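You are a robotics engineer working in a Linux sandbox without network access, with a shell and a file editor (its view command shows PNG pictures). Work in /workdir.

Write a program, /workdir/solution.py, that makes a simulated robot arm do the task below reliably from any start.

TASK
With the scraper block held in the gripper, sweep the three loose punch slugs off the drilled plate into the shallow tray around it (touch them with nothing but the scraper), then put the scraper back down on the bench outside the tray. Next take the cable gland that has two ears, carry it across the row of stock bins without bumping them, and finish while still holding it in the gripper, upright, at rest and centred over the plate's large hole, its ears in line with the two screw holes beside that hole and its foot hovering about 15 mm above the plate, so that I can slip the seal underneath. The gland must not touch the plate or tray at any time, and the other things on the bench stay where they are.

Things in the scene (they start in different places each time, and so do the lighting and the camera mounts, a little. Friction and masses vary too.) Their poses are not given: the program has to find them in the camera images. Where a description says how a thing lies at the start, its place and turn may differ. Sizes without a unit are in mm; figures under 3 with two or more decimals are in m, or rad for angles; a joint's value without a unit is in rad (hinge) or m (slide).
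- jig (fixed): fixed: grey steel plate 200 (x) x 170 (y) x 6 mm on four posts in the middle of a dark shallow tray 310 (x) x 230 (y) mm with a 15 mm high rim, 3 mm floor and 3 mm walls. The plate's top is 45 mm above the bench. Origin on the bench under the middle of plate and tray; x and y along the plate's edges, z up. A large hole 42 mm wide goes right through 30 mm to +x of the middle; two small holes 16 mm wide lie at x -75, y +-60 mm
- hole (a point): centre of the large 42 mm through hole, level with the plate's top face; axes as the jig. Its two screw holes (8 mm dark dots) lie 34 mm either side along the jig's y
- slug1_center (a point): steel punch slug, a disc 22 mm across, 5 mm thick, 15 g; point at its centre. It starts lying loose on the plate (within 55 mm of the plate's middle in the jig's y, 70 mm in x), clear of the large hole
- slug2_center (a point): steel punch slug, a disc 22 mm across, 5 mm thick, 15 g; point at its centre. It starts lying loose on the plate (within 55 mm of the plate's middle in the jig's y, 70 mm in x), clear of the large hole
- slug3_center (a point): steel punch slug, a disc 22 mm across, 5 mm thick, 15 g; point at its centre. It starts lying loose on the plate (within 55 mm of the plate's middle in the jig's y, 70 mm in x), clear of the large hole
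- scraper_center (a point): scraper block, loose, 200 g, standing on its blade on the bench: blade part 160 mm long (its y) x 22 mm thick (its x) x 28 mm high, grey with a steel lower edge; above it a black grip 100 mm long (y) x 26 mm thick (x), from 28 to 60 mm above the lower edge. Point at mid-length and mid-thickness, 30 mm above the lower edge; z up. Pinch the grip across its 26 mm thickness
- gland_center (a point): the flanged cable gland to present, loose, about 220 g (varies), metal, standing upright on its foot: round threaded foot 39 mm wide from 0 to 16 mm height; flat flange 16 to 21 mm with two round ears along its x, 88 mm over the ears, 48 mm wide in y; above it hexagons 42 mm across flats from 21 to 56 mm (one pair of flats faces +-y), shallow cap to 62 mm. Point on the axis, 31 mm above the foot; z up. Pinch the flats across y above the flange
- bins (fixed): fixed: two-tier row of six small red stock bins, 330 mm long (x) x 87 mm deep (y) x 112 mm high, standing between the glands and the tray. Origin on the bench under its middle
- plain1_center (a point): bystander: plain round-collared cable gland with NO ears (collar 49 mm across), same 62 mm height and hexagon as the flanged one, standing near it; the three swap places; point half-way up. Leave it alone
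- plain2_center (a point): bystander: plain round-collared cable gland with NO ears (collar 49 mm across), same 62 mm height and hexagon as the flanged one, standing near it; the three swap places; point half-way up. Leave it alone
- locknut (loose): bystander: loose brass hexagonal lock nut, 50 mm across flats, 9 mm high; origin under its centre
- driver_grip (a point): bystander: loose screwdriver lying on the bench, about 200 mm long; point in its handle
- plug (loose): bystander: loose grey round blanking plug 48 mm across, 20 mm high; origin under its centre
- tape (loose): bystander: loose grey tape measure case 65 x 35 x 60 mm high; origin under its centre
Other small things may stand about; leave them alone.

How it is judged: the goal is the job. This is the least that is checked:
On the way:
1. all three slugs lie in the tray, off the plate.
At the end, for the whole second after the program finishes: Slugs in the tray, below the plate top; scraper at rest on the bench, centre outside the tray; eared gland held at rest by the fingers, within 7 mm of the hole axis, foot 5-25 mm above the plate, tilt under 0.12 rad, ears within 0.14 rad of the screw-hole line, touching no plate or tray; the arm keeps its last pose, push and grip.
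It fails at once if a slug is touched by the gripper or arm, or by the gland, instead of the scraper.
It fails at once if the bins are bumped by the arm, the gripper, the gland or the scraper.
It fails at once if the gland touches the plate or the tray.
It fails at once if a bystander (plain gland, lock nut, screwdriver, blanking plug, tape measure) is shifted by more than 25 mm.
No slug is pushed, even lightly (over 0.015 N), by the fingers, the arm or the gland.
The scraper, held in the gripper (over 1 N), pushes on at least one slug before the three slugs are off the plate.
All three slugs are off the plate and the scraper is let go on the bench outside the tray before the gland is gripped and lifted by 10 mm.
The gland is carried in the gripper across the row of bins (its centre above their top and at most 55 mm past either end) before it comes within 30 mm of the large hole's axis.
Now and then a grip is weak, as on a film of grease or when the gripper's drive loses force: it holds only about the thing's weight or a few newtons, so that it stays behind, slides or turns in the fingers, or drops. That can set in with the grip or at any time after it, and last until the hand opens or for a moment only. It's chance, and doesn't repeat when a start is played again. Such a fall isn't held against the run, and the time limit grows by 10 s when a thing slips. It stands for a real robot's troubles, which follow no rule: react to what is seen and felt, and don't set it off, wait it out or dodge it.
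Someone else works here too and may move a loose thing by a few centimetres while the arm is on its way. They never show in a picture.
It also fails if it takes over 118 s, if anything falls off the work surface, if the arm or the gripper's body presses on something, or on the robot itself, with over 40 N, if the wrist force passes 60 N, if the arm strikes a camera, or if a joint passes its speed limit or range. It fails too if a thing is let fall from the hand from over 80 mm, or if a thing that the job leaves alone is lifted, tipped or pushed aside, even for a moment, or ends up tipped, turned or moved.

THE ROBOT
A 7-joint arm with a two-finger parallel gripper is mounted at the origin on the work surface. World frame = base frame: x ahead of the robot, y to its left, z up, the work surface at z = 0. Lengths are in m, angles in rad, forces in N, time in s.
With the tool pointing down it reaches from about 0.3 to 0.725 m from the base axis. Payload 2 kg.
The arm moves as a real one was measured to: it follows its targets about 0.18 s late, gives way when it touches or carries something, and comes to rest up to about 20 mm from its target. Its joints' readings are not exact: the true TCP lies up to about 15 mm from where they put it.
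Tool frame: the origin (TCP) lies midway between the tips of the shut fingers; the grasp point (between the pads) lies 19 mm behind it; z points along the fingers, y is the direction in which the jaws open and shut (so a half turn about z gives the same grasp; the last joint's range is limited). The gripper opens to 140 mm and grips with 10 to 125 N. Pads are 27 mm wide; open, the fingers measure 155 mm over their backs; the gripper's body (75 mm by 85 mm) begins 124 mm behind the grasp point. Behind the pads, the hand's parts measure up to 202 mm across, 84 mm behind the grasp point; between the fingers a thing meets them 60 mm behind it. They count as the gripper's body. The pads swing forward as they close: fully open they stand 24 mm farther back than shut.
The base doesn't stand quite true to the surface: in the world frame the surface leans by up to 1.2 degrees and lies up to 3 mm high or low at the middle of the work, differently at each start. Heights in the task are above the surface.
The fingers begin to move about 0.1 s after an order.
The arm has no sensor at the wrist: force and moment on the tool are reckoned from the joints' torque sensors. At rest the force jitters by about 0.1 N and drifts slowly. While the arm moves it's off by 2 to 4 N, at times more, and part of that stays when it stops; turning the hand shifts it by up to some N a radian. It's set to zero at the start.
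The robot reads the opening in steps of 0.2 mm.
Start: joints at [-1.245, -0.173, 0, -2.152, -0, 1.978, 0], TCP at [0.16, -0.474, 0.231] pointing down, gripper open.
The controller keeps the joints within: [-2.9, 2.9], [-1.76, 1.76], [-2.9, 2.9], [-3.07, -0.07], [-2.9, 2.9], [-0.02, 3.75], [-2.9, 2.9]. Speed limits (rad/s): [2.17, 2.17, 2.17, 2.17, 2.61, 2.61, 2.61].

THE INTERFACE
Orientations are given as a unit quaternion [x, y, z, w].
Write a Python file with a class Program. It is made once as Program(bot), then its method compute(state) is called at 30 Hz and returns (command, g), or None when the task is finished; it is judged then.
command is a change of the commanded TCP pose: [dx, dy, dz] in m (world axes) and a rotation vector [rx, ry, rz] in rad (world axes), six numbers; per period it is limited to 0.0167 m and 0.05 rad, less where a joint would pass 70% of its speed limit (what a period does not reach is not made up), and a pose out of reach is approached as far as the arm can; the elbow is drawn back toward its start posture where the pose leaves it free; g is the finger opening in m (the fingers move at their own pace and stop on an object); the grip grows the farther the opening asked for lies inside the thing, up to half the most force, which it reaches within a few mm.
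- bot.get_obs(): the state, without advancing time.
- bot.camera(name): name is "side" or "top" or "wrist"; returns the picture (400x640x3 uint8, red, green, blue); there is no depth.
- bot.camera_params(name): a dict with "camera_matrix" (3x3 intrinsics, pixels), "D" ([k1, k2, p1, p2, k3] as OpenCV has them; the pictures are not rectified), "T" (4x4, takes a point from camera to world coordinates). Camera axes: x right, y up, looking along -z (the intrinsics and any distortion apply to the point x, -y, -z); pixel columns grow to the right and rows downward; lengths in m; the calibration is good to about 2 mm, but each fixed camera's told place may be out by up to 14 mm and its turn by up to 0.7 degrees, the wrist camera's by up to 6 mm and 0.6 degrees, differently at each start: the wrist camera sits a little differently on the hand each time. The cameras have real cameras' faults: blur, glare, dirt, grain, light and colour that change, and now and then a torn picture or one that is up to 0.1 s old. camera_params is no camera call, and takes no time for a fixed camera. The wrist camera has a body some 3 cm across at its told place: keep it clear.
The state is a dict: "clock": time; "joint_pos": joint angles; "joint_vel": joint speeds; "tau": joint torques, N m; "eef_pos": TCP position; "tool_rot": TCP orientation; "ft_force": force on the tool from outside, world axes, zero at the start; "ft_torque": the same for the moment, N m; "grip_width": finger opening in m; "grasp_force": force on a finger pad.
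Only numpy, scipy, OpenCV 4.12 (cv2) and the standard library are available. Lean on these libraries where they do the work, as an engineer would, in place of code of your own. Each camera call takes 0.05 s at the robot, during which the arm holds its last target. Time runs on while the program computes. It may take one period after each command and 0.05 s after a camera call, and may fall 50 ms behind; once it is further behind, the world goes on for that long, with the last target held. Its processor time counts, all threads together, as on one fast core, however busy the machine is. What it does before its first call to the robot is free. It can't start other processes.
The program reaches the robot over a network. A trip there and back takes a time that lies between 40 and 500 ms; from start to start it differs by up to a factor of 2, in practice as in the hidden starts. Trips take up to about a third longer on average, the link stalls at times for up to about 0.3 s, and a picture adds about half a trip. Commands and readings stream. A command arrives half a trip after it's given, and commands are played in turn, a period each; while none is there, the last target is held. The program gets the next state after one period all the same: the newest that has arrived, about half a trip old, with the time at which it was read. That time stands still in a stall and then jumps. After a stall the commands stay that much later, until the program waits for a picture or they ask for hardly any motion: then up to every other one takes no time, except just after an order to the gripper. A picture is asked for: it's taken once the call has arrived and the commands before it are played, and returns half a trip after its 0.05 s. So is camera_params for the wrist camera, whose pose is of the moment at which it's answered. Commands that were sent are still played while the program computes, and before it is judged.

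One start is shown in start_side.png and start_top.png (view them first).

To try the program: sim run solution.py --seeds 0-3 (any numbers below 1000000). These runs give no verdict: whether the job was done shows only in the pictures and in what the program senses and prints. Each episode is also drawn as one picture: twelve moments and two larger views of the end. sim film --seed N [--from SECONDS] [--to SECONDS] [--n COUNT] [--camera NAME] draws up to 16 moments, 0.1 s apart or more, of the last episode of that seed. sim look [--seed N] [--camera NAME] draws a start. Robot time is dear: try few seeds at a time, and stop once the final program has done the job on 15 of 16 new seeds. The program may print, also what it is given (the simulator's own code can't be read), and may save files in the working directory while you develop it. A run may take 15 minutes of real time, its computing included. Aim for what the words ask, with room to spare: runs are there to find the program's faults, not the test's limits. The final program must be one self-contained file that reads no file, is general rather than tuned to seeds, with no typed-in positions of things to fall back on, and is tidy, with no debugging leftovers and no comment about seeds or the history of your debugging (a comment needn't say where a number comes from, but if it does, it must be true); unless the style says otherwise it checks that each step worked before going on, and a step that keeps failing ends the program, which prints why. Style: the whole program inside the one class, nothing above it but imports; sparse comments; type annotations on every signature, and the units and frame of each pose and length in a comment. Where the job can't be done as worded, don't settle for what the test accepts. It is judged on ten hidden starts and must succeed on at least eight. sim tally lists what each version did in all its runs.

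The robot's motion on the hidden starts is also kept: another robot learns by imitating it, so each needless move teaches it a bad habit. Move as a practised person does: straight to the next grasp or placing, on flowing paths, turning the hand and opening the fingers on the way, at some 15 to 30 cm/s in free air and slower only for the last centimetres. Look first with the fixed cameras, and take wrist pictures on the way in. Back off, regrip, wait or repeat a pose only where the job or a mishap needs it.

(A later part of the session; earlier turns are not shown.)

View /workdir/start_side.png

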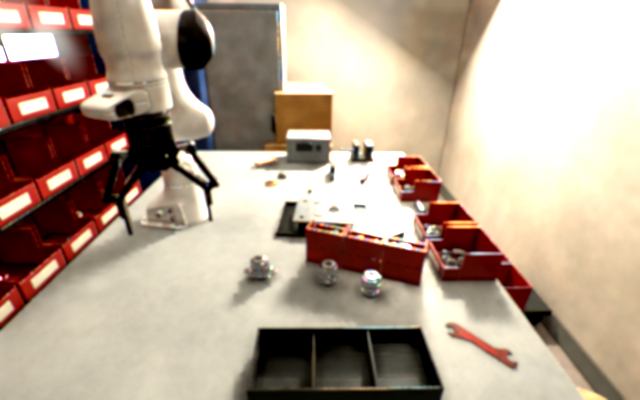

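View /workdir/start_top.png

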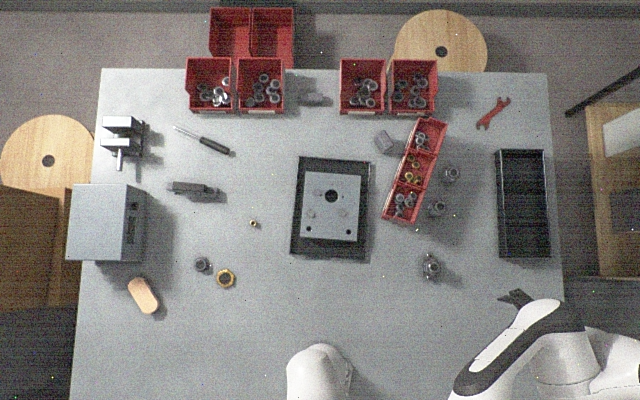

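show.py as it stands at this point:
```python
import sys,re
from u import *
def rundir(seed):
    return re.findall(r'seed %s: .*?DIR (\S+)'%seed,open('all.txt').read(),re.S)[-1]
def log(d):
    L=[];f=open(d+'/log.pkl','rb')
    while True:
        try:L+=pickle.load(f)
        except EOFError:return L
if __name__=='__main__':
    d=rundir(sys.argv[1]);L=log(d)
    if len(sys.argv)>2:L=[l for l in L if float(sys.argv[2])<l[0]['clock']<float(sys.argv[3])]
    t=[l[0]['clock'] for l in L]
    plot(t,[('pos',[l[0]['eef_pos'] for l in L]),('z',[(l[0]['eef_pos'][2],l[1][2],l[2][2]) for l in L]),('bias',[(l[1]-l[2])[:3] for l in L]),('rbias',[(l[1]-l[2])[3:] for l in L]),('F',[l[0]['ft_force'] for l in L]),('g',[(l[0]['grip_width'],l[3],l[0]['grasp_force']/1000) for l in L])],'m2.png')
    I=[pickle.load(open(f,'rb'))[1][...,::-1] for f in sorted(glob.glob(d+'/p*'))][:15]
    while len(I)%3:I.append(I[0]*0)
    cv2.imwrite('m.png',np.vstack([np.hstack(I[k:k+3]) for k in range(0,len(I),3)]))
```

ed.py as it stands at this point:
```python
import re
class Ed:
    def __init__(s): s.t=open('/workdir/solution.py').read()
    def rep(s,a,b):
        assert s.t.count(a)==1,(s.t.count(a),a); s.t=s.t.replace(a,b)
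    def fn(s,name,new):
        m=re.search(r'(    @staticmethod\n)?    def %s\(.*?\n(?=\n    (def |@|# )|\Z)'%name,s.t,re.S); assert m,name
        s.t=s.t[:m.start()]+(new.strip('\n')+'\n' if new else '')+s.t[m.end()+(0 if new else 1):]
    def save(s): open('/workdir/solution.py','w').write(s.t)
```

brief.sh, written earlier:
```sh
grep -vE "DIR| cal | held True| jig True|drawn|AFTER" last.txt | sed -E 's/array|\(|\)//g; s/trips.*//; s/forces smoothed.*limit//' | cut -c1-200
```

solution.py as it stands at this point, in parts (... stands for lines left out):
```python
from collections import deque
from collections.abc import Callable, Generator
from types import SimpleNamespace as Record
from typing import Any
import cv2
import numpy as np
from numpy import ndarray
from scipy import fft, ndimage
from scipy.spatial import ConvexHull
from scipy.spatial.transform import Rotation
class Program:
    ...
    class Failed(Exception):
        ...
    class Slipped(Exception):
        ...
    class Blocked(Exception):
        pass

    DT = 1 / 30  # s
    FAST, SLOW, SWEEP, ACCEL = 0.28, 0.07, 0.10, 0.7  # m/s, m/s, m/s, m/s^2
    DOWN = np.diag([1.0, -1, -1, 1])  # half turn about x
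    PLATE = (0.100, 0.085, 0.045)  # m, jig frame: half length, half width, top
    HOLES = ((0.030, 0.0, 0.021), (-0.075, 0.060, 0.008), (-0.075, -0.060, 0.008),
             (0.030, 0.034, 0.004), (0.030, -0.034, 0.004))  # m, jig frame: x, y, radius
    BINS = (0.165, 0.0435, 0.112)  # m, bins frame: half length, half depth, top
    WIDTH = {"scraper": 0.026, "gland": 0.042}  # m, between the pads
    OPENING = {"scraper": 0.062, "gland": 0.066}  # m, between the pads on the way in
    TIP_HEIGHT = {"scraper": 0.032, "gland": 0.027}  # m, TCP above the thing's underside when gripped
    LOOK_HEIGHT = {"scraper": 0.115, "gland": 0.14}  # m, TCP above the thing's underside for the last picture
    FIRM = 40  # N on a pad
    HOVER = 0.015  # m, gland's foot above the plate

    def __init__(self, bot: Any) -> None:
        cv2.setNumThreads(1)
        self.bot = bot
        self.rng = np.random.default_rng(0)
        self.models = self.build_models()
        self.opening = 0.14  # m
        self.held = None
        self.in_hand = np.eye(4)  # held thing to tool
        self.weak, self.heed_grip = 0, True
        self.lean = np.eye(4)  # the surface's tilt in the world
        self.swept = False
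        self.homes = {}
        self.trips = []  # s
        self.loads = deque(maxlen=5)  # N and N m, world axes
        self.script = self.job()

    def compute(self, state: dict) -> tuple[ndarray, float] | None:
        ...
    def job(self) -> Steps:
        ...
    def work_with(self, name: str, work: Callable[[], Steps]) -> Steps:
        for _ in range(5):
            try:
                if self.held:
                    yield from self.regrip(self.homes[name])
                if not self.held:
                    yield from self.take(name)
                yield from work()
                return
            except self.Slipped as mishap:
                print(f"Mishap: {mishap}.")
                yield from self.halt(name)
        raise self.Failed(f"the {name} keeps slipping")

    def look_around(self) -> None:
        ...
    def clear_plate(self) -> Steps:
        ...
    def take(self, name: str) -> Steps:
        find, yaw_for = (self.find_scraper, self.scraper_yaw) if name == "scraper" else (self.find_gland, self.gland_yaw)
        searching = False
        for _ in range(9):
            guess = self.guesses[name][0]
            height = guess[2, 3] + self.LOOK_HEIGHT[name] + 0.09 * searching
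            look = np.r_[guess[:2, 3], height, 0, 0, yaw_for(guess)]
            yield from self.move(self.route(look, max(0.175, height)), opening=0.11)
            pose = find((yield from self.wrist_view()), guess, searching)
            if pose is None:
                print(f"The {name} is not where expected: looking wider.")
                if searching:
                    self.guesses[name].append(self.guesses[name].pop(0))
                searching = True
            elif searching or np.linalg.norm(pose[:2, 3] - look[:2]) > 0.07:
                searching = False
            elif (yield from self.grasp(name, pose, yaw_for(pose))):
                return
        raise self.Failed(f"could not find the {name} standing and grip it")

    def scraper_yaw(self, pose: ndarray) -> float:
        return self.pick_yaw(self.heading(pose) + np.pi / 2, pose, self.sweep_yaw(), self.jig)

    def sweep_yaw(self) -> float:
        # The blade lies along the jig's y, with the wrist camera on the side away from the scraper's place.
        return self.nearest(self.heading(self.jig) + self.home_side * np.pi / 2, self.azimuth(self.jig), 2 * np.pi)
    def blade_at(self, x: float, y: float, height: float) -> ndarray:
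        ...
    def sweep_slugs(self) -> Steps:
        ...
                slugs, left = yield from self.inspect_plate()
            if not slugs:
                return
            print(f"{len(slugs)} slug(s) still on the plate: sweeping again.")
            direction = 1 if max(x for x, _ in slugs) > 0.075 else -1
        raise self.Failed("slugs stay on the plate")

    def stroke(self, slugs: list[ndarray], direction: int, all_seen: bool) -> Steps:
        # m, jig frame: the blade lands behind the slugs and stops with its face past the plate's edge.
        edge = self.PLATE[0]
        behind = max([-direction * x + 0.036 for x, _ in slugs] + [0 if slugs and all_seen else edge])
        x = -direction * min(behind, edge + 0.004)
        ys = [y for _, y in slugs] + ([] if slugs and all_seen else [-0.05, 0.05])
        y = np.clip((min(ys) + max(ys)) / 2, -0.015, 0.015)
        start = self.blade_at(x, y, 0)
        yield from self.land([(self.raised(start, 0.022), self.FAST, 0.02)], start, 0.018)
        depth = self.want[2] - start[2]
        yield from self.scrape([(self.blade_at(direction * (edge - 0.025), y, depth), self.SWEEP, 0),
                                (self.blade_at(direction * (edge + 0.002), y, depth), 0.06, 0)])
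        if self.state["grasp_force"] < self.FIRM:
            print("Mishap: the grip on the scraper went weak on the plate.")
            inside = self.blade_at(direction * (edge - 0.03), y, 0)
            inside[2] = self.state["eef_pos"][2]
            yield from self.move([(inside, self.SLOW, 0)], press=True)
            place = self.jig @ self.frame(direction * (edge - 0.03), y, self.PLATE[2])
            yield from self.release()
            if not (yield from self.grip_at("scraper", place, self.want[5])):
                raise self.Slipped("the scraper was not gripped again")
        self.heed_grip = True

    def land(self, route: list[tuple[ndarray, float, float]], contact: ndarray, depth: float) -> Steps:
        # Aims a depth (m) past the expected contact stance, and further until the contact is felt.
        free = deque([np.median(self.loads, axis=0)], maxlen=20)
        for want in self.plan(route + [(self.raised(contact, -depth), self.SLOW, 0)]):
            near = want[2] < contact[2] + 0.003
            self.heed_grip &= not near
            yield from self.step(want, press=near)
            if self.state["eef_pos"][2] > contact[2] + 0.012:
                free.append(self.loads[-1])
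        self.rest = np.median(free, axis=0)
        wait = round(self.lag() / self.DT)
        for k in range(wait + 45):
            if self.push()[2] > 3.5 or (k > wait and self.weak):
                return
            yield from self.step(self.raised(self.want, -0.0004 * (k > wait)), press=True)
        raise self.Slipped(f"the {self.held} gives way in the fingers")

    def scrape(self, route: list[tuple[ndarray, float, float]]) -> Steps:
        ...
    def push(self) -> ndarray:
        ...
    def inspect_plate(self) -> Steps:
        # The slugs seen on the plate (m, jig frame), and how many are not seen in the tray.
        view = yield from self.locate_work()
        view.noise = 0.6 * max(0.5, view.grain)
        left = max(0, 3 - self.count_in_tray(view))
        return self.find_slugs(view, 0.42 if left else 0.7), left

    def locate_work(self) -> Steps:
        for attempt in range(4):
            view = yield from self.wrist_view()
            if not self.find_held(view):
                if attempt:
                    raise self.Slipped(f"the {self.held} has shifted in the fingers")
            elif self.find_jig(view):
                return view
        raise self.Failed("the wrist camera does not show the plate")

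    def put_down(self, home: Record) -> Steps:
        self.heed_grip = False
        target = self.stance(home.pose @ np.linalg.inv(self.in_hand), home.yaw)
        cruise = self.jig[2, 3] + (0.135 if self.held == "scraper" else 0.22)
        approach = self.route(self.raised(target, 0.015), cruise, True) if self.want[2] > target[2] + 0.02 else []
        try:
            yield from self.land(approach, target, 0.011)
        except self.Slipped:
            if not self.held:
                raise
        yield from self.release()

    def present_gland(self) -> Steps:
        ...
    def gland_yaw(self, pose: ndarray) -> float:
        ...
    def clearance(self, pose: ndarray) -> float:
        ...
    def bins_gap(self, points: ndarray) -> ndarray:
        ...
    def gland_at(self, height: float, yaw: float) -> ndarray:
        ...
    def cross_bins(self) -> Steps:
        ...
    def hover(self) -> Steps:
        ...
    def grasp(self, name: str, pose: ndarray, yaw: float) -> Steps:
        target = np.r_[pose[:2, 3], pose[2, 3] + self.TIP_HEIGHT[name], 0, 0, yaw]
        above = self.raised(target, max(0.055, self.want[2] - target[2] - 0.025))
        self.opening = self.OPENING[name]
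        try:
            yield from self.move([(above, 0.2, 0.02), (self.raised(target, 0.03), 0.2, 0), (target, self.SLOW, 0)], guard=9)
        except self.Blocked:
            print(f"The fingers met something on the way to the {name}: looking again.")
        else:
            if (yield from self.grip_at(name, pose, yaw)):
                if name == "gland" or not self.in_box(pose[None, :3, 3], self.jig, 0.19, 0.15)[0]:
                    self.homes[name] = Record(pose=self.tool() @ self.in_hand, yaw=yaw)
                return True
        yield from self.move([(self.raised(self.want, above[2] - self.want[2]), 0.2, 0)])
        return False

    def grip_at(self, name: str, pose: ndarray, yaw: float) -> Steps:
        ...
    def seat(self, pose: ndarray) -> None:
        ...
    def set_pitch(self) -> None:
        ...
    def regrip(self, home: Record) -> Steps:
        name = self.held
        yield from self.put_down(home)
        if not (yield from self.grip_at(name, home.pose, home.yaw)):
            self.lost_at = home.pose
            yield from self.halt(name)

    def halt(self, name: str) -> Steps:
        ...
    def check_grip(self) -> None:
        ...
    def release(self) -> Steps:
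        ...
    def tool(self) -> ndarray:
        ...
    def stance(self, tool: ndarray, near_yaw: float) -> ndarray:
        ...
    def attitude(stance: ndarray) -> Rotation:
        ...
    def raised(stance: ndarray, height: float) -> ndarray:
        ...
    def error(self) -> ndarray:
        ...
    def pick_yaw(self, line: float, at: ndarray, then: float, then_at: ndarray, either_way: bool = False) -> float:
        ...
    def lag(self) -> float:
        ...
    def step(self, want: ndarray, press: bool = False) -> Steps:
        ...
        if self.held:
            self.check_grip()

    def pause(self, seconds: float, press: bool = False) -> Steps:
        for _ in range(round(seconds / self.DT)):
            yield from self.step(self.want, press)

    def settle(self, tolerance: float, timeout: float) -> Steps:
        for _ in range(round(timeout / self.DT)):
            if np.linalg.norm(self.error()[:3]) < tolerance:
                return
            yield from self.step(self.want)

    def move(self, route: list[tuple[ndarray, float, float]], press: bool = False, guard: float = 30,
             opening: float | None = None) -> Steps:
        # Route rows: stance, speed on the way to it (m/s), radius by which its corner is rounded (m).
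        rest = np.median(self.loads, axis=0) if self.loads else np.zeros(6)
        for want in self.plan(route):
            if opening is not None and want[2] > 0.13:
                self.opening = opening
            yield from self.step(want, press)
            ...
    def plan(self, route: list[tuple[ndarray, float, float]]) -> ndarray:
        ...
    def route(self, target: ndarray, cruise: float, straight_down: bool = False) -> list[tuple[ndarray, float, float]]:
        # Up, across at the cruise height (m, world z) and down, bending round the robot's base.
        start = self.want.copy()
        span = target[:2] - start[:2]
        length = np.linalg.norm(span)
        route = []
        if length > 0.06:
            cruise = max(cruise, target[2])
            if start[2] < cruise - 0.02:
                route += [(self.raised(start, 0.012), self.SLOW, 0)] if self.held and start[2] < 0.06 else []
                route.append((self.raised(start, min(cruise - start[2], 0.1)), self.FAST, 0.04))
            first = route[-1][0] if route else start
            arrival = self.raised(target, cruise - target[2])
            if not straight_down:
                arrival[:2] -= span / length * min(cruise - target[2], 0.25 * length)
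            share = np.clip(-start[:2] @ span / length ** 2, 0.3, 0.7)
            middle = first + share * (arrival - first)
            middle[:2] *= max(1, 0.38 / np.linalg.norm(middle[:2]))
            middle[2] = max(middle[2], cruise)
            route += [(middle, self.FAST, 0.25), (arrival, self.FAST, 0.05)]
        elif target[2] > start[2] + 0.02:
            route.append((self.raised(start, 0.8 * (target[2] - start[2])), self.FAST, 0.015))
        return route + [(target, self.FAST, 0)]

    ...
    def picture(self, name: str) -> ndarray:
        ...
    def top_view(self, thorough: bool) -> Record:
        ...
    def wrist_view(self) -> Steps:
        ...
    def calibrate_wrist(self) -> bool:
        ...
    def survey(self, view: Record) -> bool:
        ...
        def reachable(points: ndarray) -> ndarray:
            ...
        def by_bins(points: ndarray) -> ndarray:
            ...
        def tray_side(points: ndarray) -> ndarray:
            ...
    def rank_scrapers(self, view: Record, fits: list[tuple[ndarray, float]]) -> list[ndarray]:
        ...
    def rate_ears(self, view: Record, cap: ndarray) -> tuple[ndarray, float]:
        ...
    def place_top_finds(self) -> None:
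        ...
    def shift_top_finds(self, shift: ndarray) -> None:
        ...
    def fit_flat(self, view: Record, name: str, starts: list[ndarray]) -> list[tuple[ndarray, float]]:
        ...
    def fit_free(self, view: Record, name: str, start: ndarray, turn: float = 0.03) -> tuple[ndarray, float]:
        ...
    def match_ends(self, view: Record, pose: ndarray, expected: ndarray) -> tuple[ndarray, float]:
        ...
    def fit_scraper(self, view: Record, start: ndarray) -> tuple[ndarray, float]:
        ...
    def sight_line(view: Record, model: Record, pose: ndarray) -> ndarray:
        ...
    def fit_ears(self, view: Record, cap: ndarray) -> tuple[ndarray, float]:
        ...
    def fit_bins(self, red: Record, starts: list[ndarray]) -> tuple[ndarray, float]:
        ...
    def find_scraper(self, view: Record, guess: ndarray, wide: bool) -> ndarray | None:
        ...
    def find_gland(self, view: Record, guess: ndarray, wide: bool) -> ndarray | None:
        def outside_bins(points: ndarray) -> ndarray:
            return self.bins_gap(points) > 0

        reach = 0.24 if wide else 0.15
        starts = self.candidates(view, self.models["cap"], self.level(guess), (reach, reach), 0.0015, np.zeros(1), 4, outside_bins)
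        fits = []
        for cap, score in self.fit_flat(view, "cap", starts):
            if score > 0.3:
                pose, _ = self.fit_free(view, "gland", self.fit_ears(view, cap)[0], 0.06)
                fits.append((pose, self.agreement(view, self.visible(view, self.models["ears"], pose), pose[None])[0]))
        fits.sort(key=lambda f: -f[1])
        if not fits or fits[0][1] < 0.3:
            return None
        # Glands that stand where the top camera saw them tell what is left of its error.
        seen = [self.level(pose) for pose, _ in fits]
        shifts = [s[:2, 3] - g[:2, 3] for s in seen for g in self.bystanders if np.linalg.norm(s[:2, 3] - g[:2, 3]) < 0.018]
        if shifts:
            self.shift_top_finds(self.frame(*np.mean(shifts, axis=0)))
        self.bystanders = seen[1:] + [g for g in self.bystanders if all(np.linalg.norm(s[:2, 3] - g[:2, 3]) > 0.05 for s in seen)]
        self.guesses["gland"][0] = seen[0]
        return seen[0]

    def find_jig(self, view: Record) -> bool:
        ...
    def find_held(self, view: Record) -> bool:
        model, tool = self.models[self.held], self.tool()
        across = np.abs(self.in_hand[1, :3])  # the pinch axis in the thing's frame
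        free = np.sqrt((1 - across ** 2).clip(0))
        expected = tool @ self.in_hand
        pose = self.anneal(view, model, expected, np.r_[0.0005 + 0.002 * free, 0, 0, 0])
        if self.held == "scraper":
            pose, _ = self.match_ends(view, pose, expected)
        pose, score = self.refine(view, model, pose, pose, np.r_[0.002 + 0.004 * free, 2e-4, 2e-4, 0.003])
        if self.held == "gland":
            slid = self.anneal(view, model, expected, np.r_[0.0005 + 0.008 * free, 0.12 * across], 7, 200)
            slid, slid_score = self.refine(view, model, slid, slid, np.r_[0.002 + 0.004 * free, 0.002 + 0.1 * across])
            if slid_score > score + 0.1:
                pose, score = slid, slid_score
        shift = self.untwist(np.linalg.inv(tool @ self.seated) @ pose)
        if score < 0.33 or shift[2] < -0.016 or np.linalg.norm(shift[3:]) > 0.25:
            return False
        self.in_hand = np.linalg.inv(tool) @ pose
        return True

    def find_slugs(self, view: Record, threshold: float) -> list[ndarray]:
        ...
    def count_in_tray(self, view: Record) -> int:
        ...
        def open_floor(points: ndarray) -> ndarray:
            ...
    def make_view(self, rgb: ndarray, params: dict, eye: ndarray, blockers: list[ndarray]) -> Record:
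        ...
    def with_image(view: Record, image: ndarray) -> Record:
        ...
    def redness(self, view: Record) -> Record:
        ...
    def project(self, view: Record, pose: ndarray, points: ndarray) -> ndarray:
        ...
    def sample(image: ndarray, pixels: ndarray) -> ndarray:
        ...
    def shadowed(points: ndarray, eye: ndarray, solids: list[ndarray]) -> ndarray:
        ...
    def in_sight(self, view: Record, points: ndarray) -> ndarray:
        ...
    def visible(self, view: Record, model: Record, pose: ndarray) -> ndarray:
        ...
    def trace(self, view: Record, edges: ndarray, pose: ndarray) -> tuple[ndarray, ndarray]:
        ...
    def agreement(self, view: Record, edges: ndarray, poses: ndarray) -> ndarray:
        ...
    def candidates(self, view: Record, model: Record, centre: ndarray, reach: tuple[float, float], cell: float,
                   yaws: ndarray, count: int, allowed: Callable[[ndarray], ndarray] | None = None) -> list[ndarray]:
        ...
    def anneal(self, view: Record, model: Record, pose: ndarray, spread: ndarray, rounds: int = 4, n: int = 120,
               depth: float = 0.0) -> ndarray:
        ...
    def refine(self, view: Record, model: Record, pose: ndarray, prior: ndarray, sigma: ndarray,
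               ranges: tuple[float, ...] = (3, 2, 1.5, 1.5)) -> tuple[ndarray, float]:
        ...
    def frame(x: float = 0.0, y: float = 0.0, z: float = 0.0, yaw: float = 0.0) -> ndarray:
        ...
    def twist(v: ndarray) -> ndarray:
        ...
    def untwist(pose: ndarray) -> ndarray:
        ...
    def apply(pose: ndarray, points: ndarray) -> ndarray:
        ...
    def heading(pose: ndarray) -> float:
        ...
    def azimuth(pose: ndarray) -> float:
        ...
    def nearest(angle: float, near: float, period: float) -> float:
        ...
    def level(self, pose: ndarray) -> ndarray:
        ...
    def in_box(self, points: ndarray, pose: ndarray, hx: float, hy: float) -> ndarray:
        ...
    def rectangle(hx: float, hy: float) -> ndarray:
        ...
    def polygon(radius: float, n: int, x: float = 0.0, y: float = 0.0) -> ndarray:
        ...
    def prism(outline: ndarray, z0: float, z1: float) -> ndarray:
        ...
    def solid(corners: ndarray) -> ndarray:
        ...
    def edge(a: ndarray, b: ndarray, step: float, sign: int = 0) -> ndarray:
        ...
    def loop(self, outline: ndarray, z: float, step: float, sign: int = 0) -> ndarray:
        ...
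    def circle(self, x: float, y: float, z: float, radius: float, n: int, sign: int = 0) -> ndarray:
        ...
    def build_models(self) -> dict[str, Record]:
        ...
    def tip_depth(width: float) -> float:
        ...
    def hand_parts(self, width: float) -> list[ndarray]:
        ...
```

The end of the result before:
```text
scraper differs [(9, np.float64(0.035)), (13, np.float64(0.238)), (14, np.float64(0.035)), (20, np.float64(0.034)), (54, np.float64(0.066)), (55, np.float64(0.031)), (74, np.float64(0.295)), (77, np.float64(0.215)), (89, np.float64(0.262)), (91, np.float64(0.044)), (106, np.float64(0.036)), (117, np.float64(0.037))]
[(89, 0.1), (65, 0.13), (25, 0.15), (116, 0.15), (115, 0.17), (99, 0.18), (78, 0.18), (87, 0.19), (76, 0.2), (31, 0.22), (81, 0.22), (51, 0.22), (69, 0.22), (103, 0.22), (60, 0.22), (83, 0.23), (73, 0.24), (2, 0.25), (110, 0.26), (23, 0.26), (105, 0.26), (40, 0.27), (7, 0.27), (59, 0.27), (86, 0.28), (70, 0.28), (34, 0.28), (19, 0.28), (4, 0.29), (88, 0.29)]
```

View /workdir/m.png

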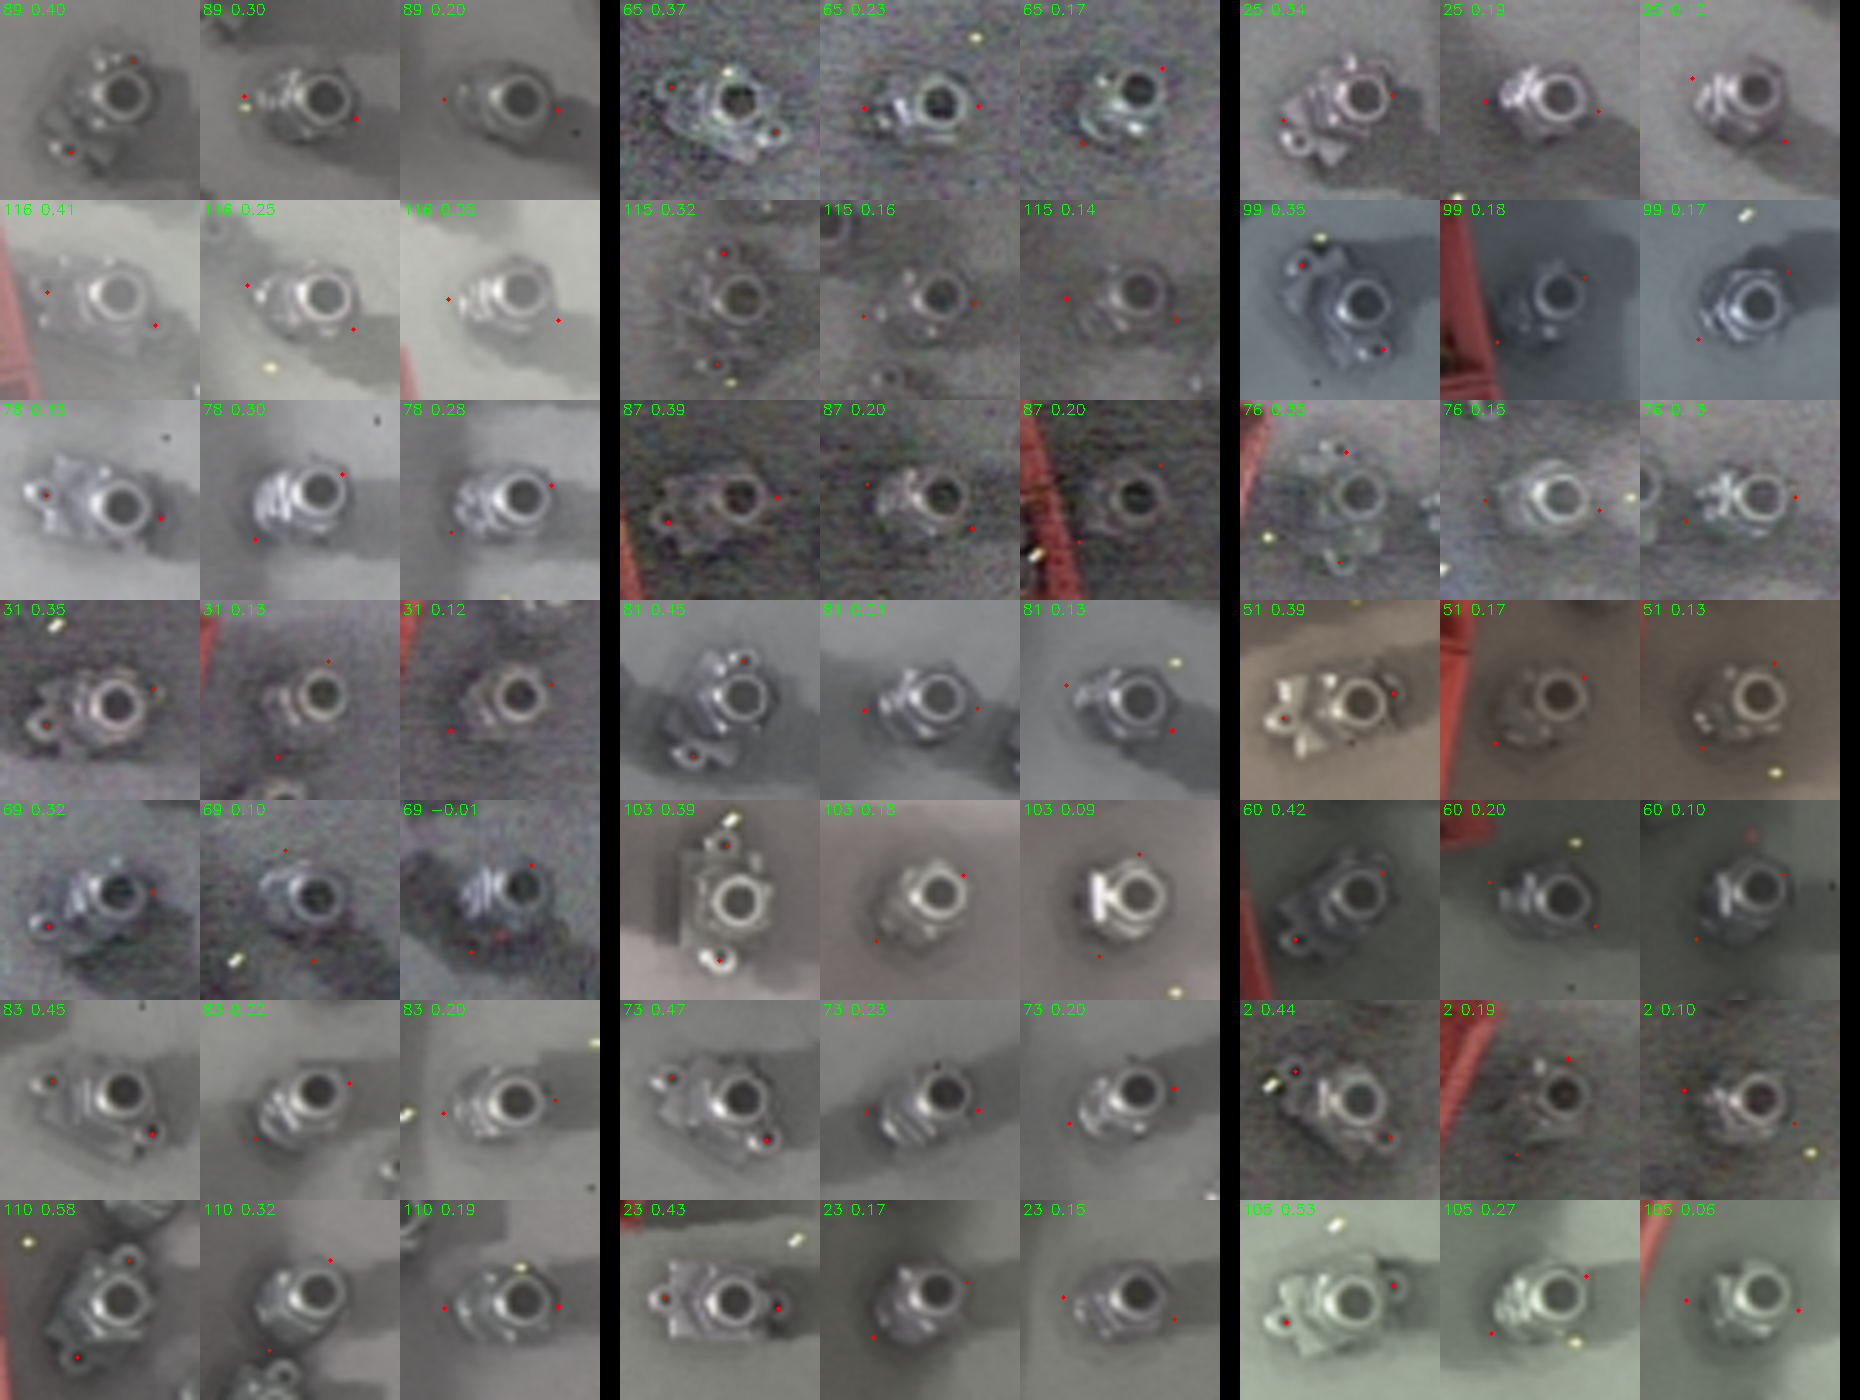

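```bash
cd /workdir && grep -E "land " all.txt | tail -48 | cut -c1-90 | awk '{print $3,$5}' | sort | tr '\n' ';'; echo; grep -nE "Mishap|not firm|^seed" all.txt | cut -c1-120 | tail -60; cat > t19.py <<'E'
from show import *
for d in sorted(glob.glob('d/run_*')):
    try:L=log(d)
    except Exception: continue
    ev=[];prev=None
    for i,l in enumerate(L):
        s=l[0]
        w=(l[4] if len(l)>4 else None) and s['grasp_force']<55
        if w and not prev: ev.append((l[4],round(s['clock'],1),[round(x[0]['grasp_force']) for x in L[i-3:i+30:3]],[round(x[0]['grip_width']*1e3) for x in L[i-3:i+30:6]]))
        prev=w
    if ev:print(d,ev)
E
python3 t19.py
```

```text
(array([ ,;(array([ -0.2399,;(array([ -0.2419,;(array([ -0.3064,;(array([ -0.3289,;(array([ -0.3473,;(array([ -0.3562,;(array([ -0.4381,;(array([ -0.4405,;None ;None ;gland -0.0017;gland err;gland err;gland err;gland err;gland err;gland err;gland err;gland err;gland over;gland over;gland over;gland over;gland over;gland over;gland over;gland over;grip the;is where;is where;scraper -0.0000;scraper -0.0001;scraper -0.0002;scraper -0.0004;scraper -0.0016;scraper -0.0017;scraper -0.0034;scraper -0.0034;scraper -0.0037;scraper -0.0048;scraper -0.0049;scraper -0.0051;scraper -0.0065;scraper 0.0022;scraper 0.0030;scraper 0.0032;scraper 0.0041;
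1:seed 1: ran (34.88 s, 0.32 s of it while the program computed)
30:seed 1 drawn, picture: /workdir/pics/film_4_1.png
32:seed 1: ran (38.31 s, 0.45 s of it while the program computed)
57:seed 1 drawn, picture: /workdir/pics/film_5_1.png
59:seed 2: ran (41.63 s, 0.5 s of it while the program computed)
88:seed 3: ran (39.45 s, 0.49 s of it while the program computed)
116:seed 4: ran (29.73 s, 0.55 s of it while the program computed)
132:seed 5: ran (38.91 s, 0.67 s of it while the program computed)
157:seed 6: ran (31.77 s, 0.56 s of it while the program computed)
179:seed 7: ran (30.32 s, 0.58 s of it while the program computed)
195:seed 2 drawn, picture: /workdir/pics/film_11_2.png
196:seed 3 drawn, picture: /workdir/pics/film_11_3.png
197:seed 4 drawn, picture: /workdir/pics/film_11_4.png
198:seed 5 drawn, picture: /workdir/pics/film_11_5.png
199:seed 6 drawn, picture: /workdir/pics/film_11_6.png
200:seed 7 drawn, picture: /workdir/pics/film_11_7.png
202:seed 4: ran (36.84 s, 0.59 s of it while the program computed)
229:seed 6: ran (38.69 s, 0.88 s of it while the program computed)
259:seed 7: ran (38.76 s, 0.96 s of it while the program computed)
286:seed 8: ran (16.88 s, 0.82 s of it while the program computed)
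298:seed 4 drawn, picture: /workdir/pics/film_15_4.png
299:seed 6 drawn, picture: /workdir/pics/film_15_6.png
300:seed 7 drawn, picture: /workdir/pics/film_15_7.png
301:seed 8 drawn, picture: /workdir/pics/film_15_8.png
303:seed 8: ran (42.23 s, 0.63 s of it while the program computed)
347:seed 9: ran (46.38 s, 0.92 s of it while the program computed)
354:    Mishap: the grip on the scraper went weak.
396:seed 11: ran (52.64 s, 0.84 s of it while the program computed)
443:seed 8 drawn, picture: /workdir/pics/film_18_8.png
444:seed 9 drawn, picture: /workdir/pics/film_18_9.png
445:seed 11 drawn, picture: /workdir/pics/film_18_11.png
447:seed 12: ran (41.73 s, 0.72 s of it while the program computed)
478:seed 13: ran (41.79 s, 0.87 s of it while the program computed)
509:seed 14: ran (48.82 s, 1.43 s of it while the program computed)
545:seed 15: ran (39.71 s, 0.8 s of it while the program computed)
576:seed 16: ran (40.32 s, 0.72 s of it while the program computed)
608:seed 17: ran (42.3 s, 0.85 s of it while the program computed)
615:    Mishap: the grip on the scraper went weak.
641:seed 18: ran (56.48 s, 0.86 s of it while the program computed)
650:    Mishap: the scraper has shifted in the fingers.
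654:    Mishap: the scraper has shifted in the fingers.
666:    Mishap: the grip on the gland went weak.
679:seed 19: ran (42.05 s, 0.72 s of it while the program computed)
710:seed 20: ran (39.58 s, 0.85 s of it while the program computed)
741:seed 21: ran (45.45 s, 0.92 s of it while the program computed)
774:seed 12 drawn, picture: /workdir/pics/film_28_12.png
775:seed 13 drawn, picture: /workdir/pics/film_28_13.png
776:seed 14 drawn, picture: /workdir/pics/film_28_14.png
777:seed 15 drawn, picture: /workdir/pics/film_28_15.png
778:seed 16 drawn, picture: /workdir/pics/film_28_16.png
779:seed 17 drawn, picture: /workdir/pics/film_28_17.png
780:seed 18 drawn, picture: /workdir/pics/film_28_18.png
781:seed 19 drawn, picture: /workdir/pics/film_28_19.png
782:seed 20 drawn, picture: /workdir/pics/film_28_20.png
783:seed 21 drawn, picture: /workdir/pics/film_28_21.png
d/run_1799218532_9734 [('scraper', 7.9, [0, 32, 62, 62, 62, 62, 62, 62, 61, 61, 61], [39, 25, 25, 25, 25, 25])]
d/run_1799218882_11864 [('gland', 27.5, [63, 18, 6, 6, 6, 5, 5, 4, 0], [40, 42, 42, 42, 28])]
d/run_1799218971_13703 [('gland', 27.7, [1, 26, 64, 64, 25, 20, 20, 19, 19, 16, 12], [56, 40, 41, 41, 41, 41]), ('gland', 28.0, [64, 45, 20, 20, 19, 19, 17, 14, 14], [40, 41, 41, 41, 39])]
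d/run_1799220057_24402 [('scraper', 8.2, [0, 52, 64, 64, 64, 64, 64, 63, 63, 63, 63], [35, 24, 24, 24, 24, 24])]
d/run_1799220058_24403 [('scraper', 8.8, [64, 48, 32, 32, 32, 32, 32, 32, 32, 32, 32], [24, 25, 25, 25, 25, 25]), ('scraper', 11.8, [0, 45, 63, 63, 63, 63, 63, 63, 63, 62, 62], [40, 24, 24, 24, 24, 24])]
d/run_1799220058_24405 [('gland', 36.7, [0, 49, 64, 64, 64, 64, 64, 64, 64, 63, 63], [58, 40, 40, 40, 40, 40])]
d/run_1799220181_28155 [('scraper', 8.4, [0, 40, 63, 63, 63, 63, 63, 63, 63, 63, 63], [40, 24, 24, 24, 24, 24]), ('gland', 28.7, [0, 52, 64, 64, 64, 64, 64, 64, 63, 63, 63], [53, 40, 40, 40, 40, 40])]
d/run_1799220181_28158 [('scraper', 9.3, [0, 49, 64, 63, 63, 63, 63, 63, 63, 63, 63], [38, 24, 24, 24, 24, 24])]
d/run_1799220182_28156 [('scraper', 9.5, [0, 50, 62, 63, 63, 63, 63, 63, 63, 62, 62], [39, 24, 24, 24, 24, 24])]
d/run_1799220271_30506 [('scraper', 8.1, [63, 46, 13, 13, 13, 12, 12, 12, 11, 11, 11], [23, 25, 25, 25, 25, 25])]
d/run_1799220278_30942 [('scraper', 8.8, [0, 43, 62, 63, 63, 63, 62, 62, 62, 62, 62], [37, 23, 23, 23, 23, 23]), ('scraper', 17.3, [0, 42, 62, 62, 62, 62, 62, 62, 62, 62, 62], [39, 23, 23, 23, 23, 23]), ('gland', 45.4, [65, 48, 35, 34, 34, 34, 34, 34, 34, 34, 34], [40, 41, 41, 41, 41, 41])]
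d/run_1799220284_31141 [('scraper', 8.5, [0, 49, 63, 63, 63, 63, 63, 63, 63, 63, 63], [40, 24, 24, 24, 24, 24]), ('gland', 28.6, [0, 48, 63, 63, 63, 63, 63, 63, 63, 63, 63], [54, 39, 39, 39, 39, 39])]
d/run_1799220362_32696 [('scraper', 9.0, [0, 42, 64, 64, 64, 64, 64, 64, 63, 63, 63], [42, 24, 24, 24, 24, 24])]
```

```bash
cd /workdir && python3 - <<'E'
from ed import Ed
e=Ed()
e.rep('FIRM = 40  # N on a pad','FIRM = 54  # N on a pad\n    SINK = 0.012  # m, how far the hand may pass an expected contact before the held thing counts as sliding')
e.rep('''        self.swept = False
''','''        self.swept = False
        self.unseen = set()
''')
e.rep('''                yield from self.halt(name)
        raise self.Failed(f"the {name} keeps''','''                yield from self.halt(name)
                if name == "scraper" and self.swept and not self.held and self.off_tray(self.lost_at, 0.09):
                    return
        raise self.Failed(f"the {name} keeps''')
e.rep('''not self.in_box(pose[None, :3, 3], self.jig, 0.19, 0.15)[0]:''','''self.off_tray(pose, 0.035):''')
e.rep('''    def scraper_yaw(''','''    def off_tray(self, pose: ndarray, margin: float) -> bool:
        return not self.in_box(pose[None, :3, 3], self.jig, self.TRAY[0] + margin, self.TRAY[1] + margin)[0]

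    def scraper_yaw(''')
e.rep('''    HOLES = ((''','''    TRAY = (0.155, 0.115)  # m, jig frame: half length, half width
    HOLES = ((''')
e.rep('> 0.07:\n                searching = False','> 0.08:\n                searching = False')
e.rep('''        yield from self.scrape([(self.blade_at(direction * (edge - 0.025), y, depth), self.SWEEP, 0),
                                (self.blade_at(direction * (edge + 0.002), y, depth), 0.06, 0)])
        if self.state["grasp_force"] < self.FIRM:
''','''        route = [(self.blade_at(direction * (edge - 0.025), y, depth), self.SWEEP, 0),
                 (self.blade_at(direction * (edge + 0.002), y, depth), 0.06, 0)]
        if not (yield from self.scrape(route, depth)):
''')
e.rep('''            if self.push()[2] > 3.5 or (k > wait and self.weak):
                return
''','''            sunk = self.state["eef_pos"][2] < contact[2] - self.SINK
            if self.push()[2] > 3.5 or sunk or (k > wait and self.weak):
                return
''')
e.rep('''raise self.Slipped(f"the {self.held} gives way in the fingers")''','''raise self.Failed(f"the {self.held} meets nothing to rest on")''')
e.fn('scrape','''
    def scrape(self, route: list[tuple[ndarray, float, float]], depth: float) -> Steps:
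        # Presses with about 11 N and tips the blade until that force acts near its middle; tells if the grip held.
        plan, trim = self.plan(route), np.zeros(6)
        deepest = self.error()[2] - 0.018  # m
        across, sunk = self.jig[:2, 0], False
        for want in np.vstack([plan, plan[[-1] * 4]]):
            push, gap = self.push(), self.state["eef_pos"][2] - want[2]
            if np.linalg.norm(push[:2]) > 20:
                print("The blade is stuck: lifting it.")
                self.want = self.want + self.error()
                return True
            lever = (push[3:5] + 0.2 * np.array([-push[1], push[0]])) @ across  # N m about the jig's x, at the blade
            trim[3:5] = (trim[3:5] + 0.004 * across * (lever - np.clip(lever, -0.3, 0.3))).clip(-0.035, 0.035)
            sunk |= gap + depth < -self.SINK
            if self.weak or sunk:
                trim[2] = min(trim[2] + 0.002, gap - 0.001)
            else:
                trim[2] = np.clip(trim[2] + 4e-5 * (push[2] - 11), min(0, deepest), 0.012)
            yield from self.step(want + trim, press=True)
        return not (self.weak or sunk)
''')
e.fn('locate_work','''
    def locate_work(self) -> Steps:
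        # A held thing that cannot be made out is gripped afresh once; after that its seat in the fingers is trusted.
        for attempt in range(4):
            view = yield from self.wrist_view()
            if not self.find_held(view) and self.held not in self.unseen:
                if attempt:
                    self.unseen.add(self.held)
                    raise self.Slipped(f"the {self.held} is not seen where it was gripped")
            elif self.find_jig(view):
                return view
        raise self.Failed("the wrist camera does not show the plate")
''')
e.rep('''        if score < 0.33 or shift[2] < -0.016 or np.linalg.norm(shift[3:]) > 0.25:
            return False
''','''        if score < 0.27:
            return False
        if shift[2] < -0.016 or np.linalg.norm(shift[3:]) > 0.25:
            raise self.Slipped(f"the {self.held} has shifted in the fingers")
''')
e.rep('''        try:
            yield from self.land(approach, target, 0.011)
        except self.Slipped:
            if not self.held:
                raise
''','''        yield from self.land(approach, target, 0.011)
''')
e.rep('''        above = self.raised(target, max(0.055, self.want[2] - target[2] - 0.025))
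''','''        above = self.raised(target, self.LOOK_HEIGHT[name] - self.TIP_HEIGHT[name] - 0.015)
''')
e.rep('''        return route + [(target, self.FAST, 0)]
''','''        elif straight_down and length > 0.01:
            route.append((self.raised(target, start[2] - target[2]), self.FAST, 0.01))
        return route + [(target, self.FAST, 0)]
''')
e.rep('''        shifts = [s[:2, 3] - g[:2, 3] for s in seen for g in self.bystanders if np.linalg.norm(s[:2, 3] - g[:2, 3]) < 0.018]
        if shifts:
''','''        shifts = [s[:2, 3] - g[:2, 3] for s in seen[1:] or seen for g in self.bystanders]
        shifts = [shift for shift in shifts if np.linalg.norm(shift) < 0.018]
        if shifts:
''')
e.fn('settle','''
    def settle(self, tolerance: float, timeout: float) -> Steps:
        calm = 0
        for _ in range(round(timeout / self.DT)):
            calm = calm + 1 if np.linalg.norm(self.error()[:3]) < tolerance else 0
            if calm >= 4:
                return
            yield from self.step(self.want)
''')
e.save()
E
grep -n "def stroke" -A30 solution.py
```

```text
180:    def stroke(self, slugs: list[ndarray], direction: int, all_seen: bool) -> Steps:
181-        # m, jig frame: the blade lands behind the slugs and stops with its face past the plate's edge.
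182-        edge = self.PLATE[0]
183-        behind = max([-direction * x + 0.036 for x, _ in slugs] + [0 if slugs and all_seen else edge])
184-        x = -direction * min(behind, edge + 0.004)
185-        ys = [y for _, y in slugs] + ([] if slugs and all_seen else [-0.05, 0.05])
186-        y = np.clip((min(ys) + max(ys)) / 2, -0.015, 0.015)
187-        start = self.blade_at(x, y, 0)
188-        yield from self.land([(self.raised(start, 0.022), self.FAST, 0.02)], start, 0.018)
189-        depth = self.want[2] - start[2]
190-        route = [(self.blade_at(direction * (edge - 0.025), y, depth), self.SWEEP, 0),
191-                 (self.blade_at(direction * (edge + 0.002), y, depth), 0.06, 0)]
192-        if not (yield from self.scrape(route, depth)):
193-            print("Mishap: the grip on the scraper went weak on the plate.")
194-            inside = self.blade_at(direction * (edge - 0.03), y, 0)
195-            inside[2] = self.state["eef_pos"][2]
196-            yield from self.move([(inside, self.SLOW, 0)], press=True)
197-            place = self.jig @ self.frame(direction * (edge - 0.03), y, self.PLATE[2])
198-            yield from self.release()
199-            if not (yield from self.grip_at("scraper", place, self.want[5])):
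200-                raise self.Slipped("the scraper was not gripped again")
201-        self.heed_grip = True
202-
203-    def land(self, route: list[tuple[ndarray, float, float]], contact: ndarray, depth: float) -> Steps:
204-        # Aims a depth (m) past the expected contact stance, and further until the contact is felt.
205-        free = deque([np.median(self.loads, axis=0)], maxlen=20)
206-        for want in self.plan(route + [(self.raised(contact, -depth), self.SLOW, 0)]):
207-            near = want[2] < contact[2] + 0.003
208-            self.heed_grip &= not near
209-            yield from self.step(want, press=near)
210-            if self.state["eef_pos"][2] > contact[2] + 0.012:
```

```bash
cd /workdir && python3 - <<'E'
from ed import Ed
e=Ed()
e.rep('''        if score < 0.27:
            return False
        if shift[2] < -0.016 or np.linalg.norm(shift[3:]) > 0.25:
            raise self.Slipped(f"the {self.held} has shifted in the fingers")
''','''        if score < 0.27 or shift[2] < -0.016 or np.linalg.norm(shift[3:]) > 0.25:
            return False
''')
e.save()
E
cat > inj.py <<'E'

_B2=Program
class Program(_B2):
    MODES=@MODES@
    _on=None;_done=()
    def scrape(s,*a):
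        s._ph='scrape';s._t0=s.state['clock'];r=yield from super().scrape(*a);s._ph='after';return r
    def hover(s):
        s._ph='hover';s._t0=s.state['clock'];yield from super().hover()
    def compute(s,st):
        r=super().compute(st)
        if r is None: return r
        ph=getattr(s,'_ph','');far=np.linalg.norm(st['eef_pos']-s.gripped_with[:3,3]) if s.held else 0
        trig={'s_carry':s.held=='scraper' and far>.12,'s_scrape':ph=='scrape' and st['clock']-s._t0>.5,'s_back':s.held=='scraper' and s.swept,
              'g_carry':s.held=='gland' and far>.17,'g_hover':ph=='hover' and st['clock']-s._t0>1.2,'g_stay':s.held=='gland','s_stay':s.held=='scraper'}
        for m in s.MODES:
            if s._on is None and m not in s._done and trig[m]: s._on=m;s._done+=(m,);s._w=s.WIDTH[s.held];s._p('INJECT',m)
        if s._on and r[1]>s._w: s._on=None
        if s._on and s._on.endswith('stay'):
            st['grasp_force']=63
            return r[0],(s._w+.002 if far<.05 and s.held else r[1])
        if s._on: return r[0],s._w-@D@
        return r
    def check_grip(s):
        if s._on and s._on.endswith('stay'): s.state['grasp_force']=63
        super().check_grip()
E
mk(){ sed "s/@MODES@/$2/; s/@D@/$3/" inj.py > inj_$1.py; cat solution.py devtail.py inj_$1.py > dev_$1.py; sim run dev_$1.py --seeds $1 > out_$1.txt; }
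mk 30 "('s_carry','g_hover')" 0.0005 & mk 31 "('s_scrape','g_carry')" 0.0005 & mk 32 "('s_stay','g_stay')" 0.0005 & wait; cat out_3[012].txt > last.txt; cat last.txt >> all.txt; bash brief.sh
```

```text
seed 30: ran 58.96 s, 0.72 s of it while the program computed
  peaks : {'wrist_N': 11.6, 'joint_speed': 0.5}
  printed:
    6.0 scraper [ 0.601 ,  0.4053, -0.0015], [-0.0251, -0.0201, -0.0413], [0.3729] 
    8.6 grasp scraper True err [-0.0004  0.0012  0.0021 -0.002   0.0048 -0.0081] w 0.0239 F 63.2
    10.0 INJECT s_carry
    Mishap: the grip on the scraper went weak.
    14.1 land scraper dz -0.0005 [-2.6 -0.   4.1 -0.3  0.1  0. ]
    19.0 slugs [[15.0, -61.0], [-55.0, 59.0], [-44.0, -29.0]] tray 0
    20.6 land scraper dz -0.0050 [-1.9 -1.3  5.2 -0.4  0.4  0.2]
    24.7 slugs [] tray 3
    27.7 land scraper dz 0.0032 [-0.9 -1.2  5.7  0.1  0.3 -0. ]
    32.9 gland [ 0.5335, -0.3787,  0.0095], [ 0.0048,  0.0047, -0.0204], [0.7117], 'room', [-0.003, 0.013, 0.027]
    34.9 grasp gland True err [ 0.0016 -0.0014  0.0033  0.0025  0.0049 -0.0008] w 0.0396 F 63.2
    39.0    FOOT [-0.0076 -0.0001  0.0539 -0.002  -0.0002 -1.5605]
    39.5 INJECT g_hover
    Mishap: the grip on the gland went weak.
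    44.7 land gland dz -0.0001 [-1.4  0.1  1.6  0.1 -0.2 -0. ]
    51.6    FOOT [-0.0078 -0.0013  0.0505 -0.0041  0.0123 -1.562 ]
    53.6    FOOT [ 0.0009 -0.0041  0.0147 -0.0066 -0.0031 -1.5656]
    56.7    FOOT [ 0.0015 -0.0007  0.0145 -0.003  -0.0045 -1.5786]
    57.5    FOOT [ 0.0011 -0.0008  0.0147 -0.0033 -0.0053 -1.5795]
    Done: the gland hovers over the large hole.
1 run
seed 31: ran 52.78 s, 0.74 s of it while the program computed
  peaks : {'wrist_N': 10.93, 'joint_speed': 0.7}; upsets: ['scraper was moved 18 mm at 4.8 s']
  printed:
    6.2 scraper [0.5123, 0.2731, 0.0113], [ 0.0131, -0.0064, -0.032 ], [0.4341] 
    8.2 grasp scraper True err [ 0.0036  0.0009  0.0029 -0.0062  0.0021 -0.0001] w 0.0234 F 62.3
    10.9 slugs [[65.0, 55.0], [-58.0, 58.0], [-14.0, 21.0]] tray 0
    12.6 land scraper dz -0.0007 [-0.5 -1.3  4.1 -0.   0.1  0. ]
    13.1 INJECT s_scrape
    Mishap: the grip on the scraper went weak on the plate.
    19.5 slugs [] tray 3
    24.3 land scraper dz -0.0039 [-0.7  0.7  3.7 -0.  -0.1  0.1]
    30.9 gland [ 0.3714, -0.3528, -0.0018], [-0.0054,  0.0013,  0.0097], [0.6042], 'room', [0.039, 0.023, 0.052]
    33.2 grasp gland True err [ 0.0017 -0.002   0.0038  0.0046  0.0031 -0.0139] w 0.0398 F 63.5
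    35.0 INJECT g_carry
    Mishap: the grip on the gland went weak.
    39.6 land gland dz -0.0002 [-0.2  0.6  5.8  0.4  0.2 -0. ]
    45.2    FOOT [-0.0092 -0.0008  0.0561  0.0032 -0.0201  1.5713]
    47.3    FOOT [ 0.0037 -0.0029  0.0166  0.0049  0.0121  1.5674]
    50.5    FOOT [ 0.0005 -0.0012  0.0133 -0.0012  0.0034  1.5607]
    51.3    FOOT [ 0.0006 -0.001   0.0142  0.001   0.003   1.5585]
    Done: the gland hovers over the large hole.
1 run
seed 32: ran 90.97 s, 1.6 s of it while the program computed
  peaks : {'wrist_N': 14.16, 'joint_speed': 0.57}
  printed:
    7.1 scraper [0.5756, 0.4299, 0.0031], [ 0.014 ,  0.0011, -0.0096], [0.7173] 
    9.7 grasp scraper True err [ 0.0021  0.0024  0.0028 -0.0005  0.0032  0.0001] w 0.0239 F 63.2
    9.7 INJECT s_stay
    Mishap: the scraper slipped out of the fingers.
    13.9 scraper [0.5943, 0.3408, 0.    ], [0.0196, 0.0404, 0.0859], [0.2696] 
    The grip on the scraper is not firm: taking it again.
    17.8 grasp scraper False err [ 0.0024  0.0026 -0.0653  0.0036  0.0013 -0.0048] w 0.0619 F 0.0
    19.2 scraper [ 0.5938,  0.3392, -0.0016], [-0.0006, -0.0016,  0.0385], [0.366] 
    The grip on the scraper is not firm: taking it again.
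    23.0 grasp scraper False err [ 0.0001 -0.0002 -0.0682 -0.0012  0.0005  0.0002] w 0.0619 F 0.0
    24.5 scraper [0.6023, 0.3366, 0.008 ], [ 0.0082, -0.0033,  0.0655], [0.3171] 
    The grip on the scraper is not firm: taking it again.
    29.5 grasp scraper False err [ 0.0017 -0.0008 -0.0689 -0.0049 -0.0024  0.0013] w 0.0619 F 0.0
    31.1 scraper [0.6023, 0.337 , 0.0079], [0.    , 0.0004, 0.0219], [0.2954] 
    The grip on the scraper is not firm: taking it again.
    34.9 grasp scraper False err [ 0.0019  0.0006 -0.0653  0.0012 -0.0025 -0.0004] w 0.0619 F 0.0
    36.3 scraper [ 0.607 ,  0.3441, -0.0045], [0.0059, 0.0062, 0.0719], [0.2823] 
    The grip on the scraper is not firm: taking it again.
    40.7 grasp scraper False err [-0.0006  0.0016 -0.0682  0.0037  0.0037 -0.0008] w 0.0619 F 0.0
    42.4 scraper None 
    The scraper is not where expected: looking wider.
    44.5 scraper [ 0.5901,  0.4345, -0.0019], [ 0.0058,  0.0917, -0.0237], [0.7466] 
    47.0 scraper [0.5849, 0.4333, 0.0025], [-0.0054,  0.    ,  0.0175], [0.6504] 
    49.1 grasp scraper True err [ 0.0022  0.002   0.0025  0.0024  0.0021 -0.0009] w 0.0240 F 64.4
    51.9 slugs [[35.0, -57.0], [-46.0, -2.0], [-15.0, -49.0]] tray 0
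    53.7 land scraper dz -0.0047 [-1.3 -2.3  6.4 -0.4  0.1 -0. ]
    58.3 slugs [] tray 3
    60.8 land scraper dz 0.0056 [-2.6  0.4  7.8 -0.3  0.4  0.2]
    66.9 gland [ 0.3876, -0.4838,  0.008 ], [-0.0179,  0.0076,  0.0254], [0.4451], 'room', [0.059, 0.064, 0.085]
    69.2 grasp gland True err [ 0.004  -0.0038  0.0023  0.0047  0.0049 -0.0101] w 0.0394 F 62.8
    69.2 INJECT g_stay
    Mishap: the gland slipped out of the fingers.
    73.6 gland [ 0.3869, -0.4866,  0.0082], [0.0022, 0.0472, 2.9625], [0.5018], 'room', [0.062, 0.066, 0.089]
    77.2 grasp gland True err [ 0.0028 -0.0028 -0.0016  0.0005  0.002   0.0002] w 0.0398 F 63.1
    82.2    FOOT [-0.0091 -0.0036  0.0488 -0.0062 -0.0078  1.5868]
    84.9    FOOT [ 0.0063 -0.0034  0.0156 -0.0122  0.0124  1.5734]
    88.3    FOOT [ 0.0019 -0.0011  0.0152 -0.0038  0.0015  1.5556]
    89.5    FOOT [ 0.0011 -0.0006  0.0143 -0.0034  0.001   1.5567]
    Done: the gland hovers over the large hole.
1 run
```

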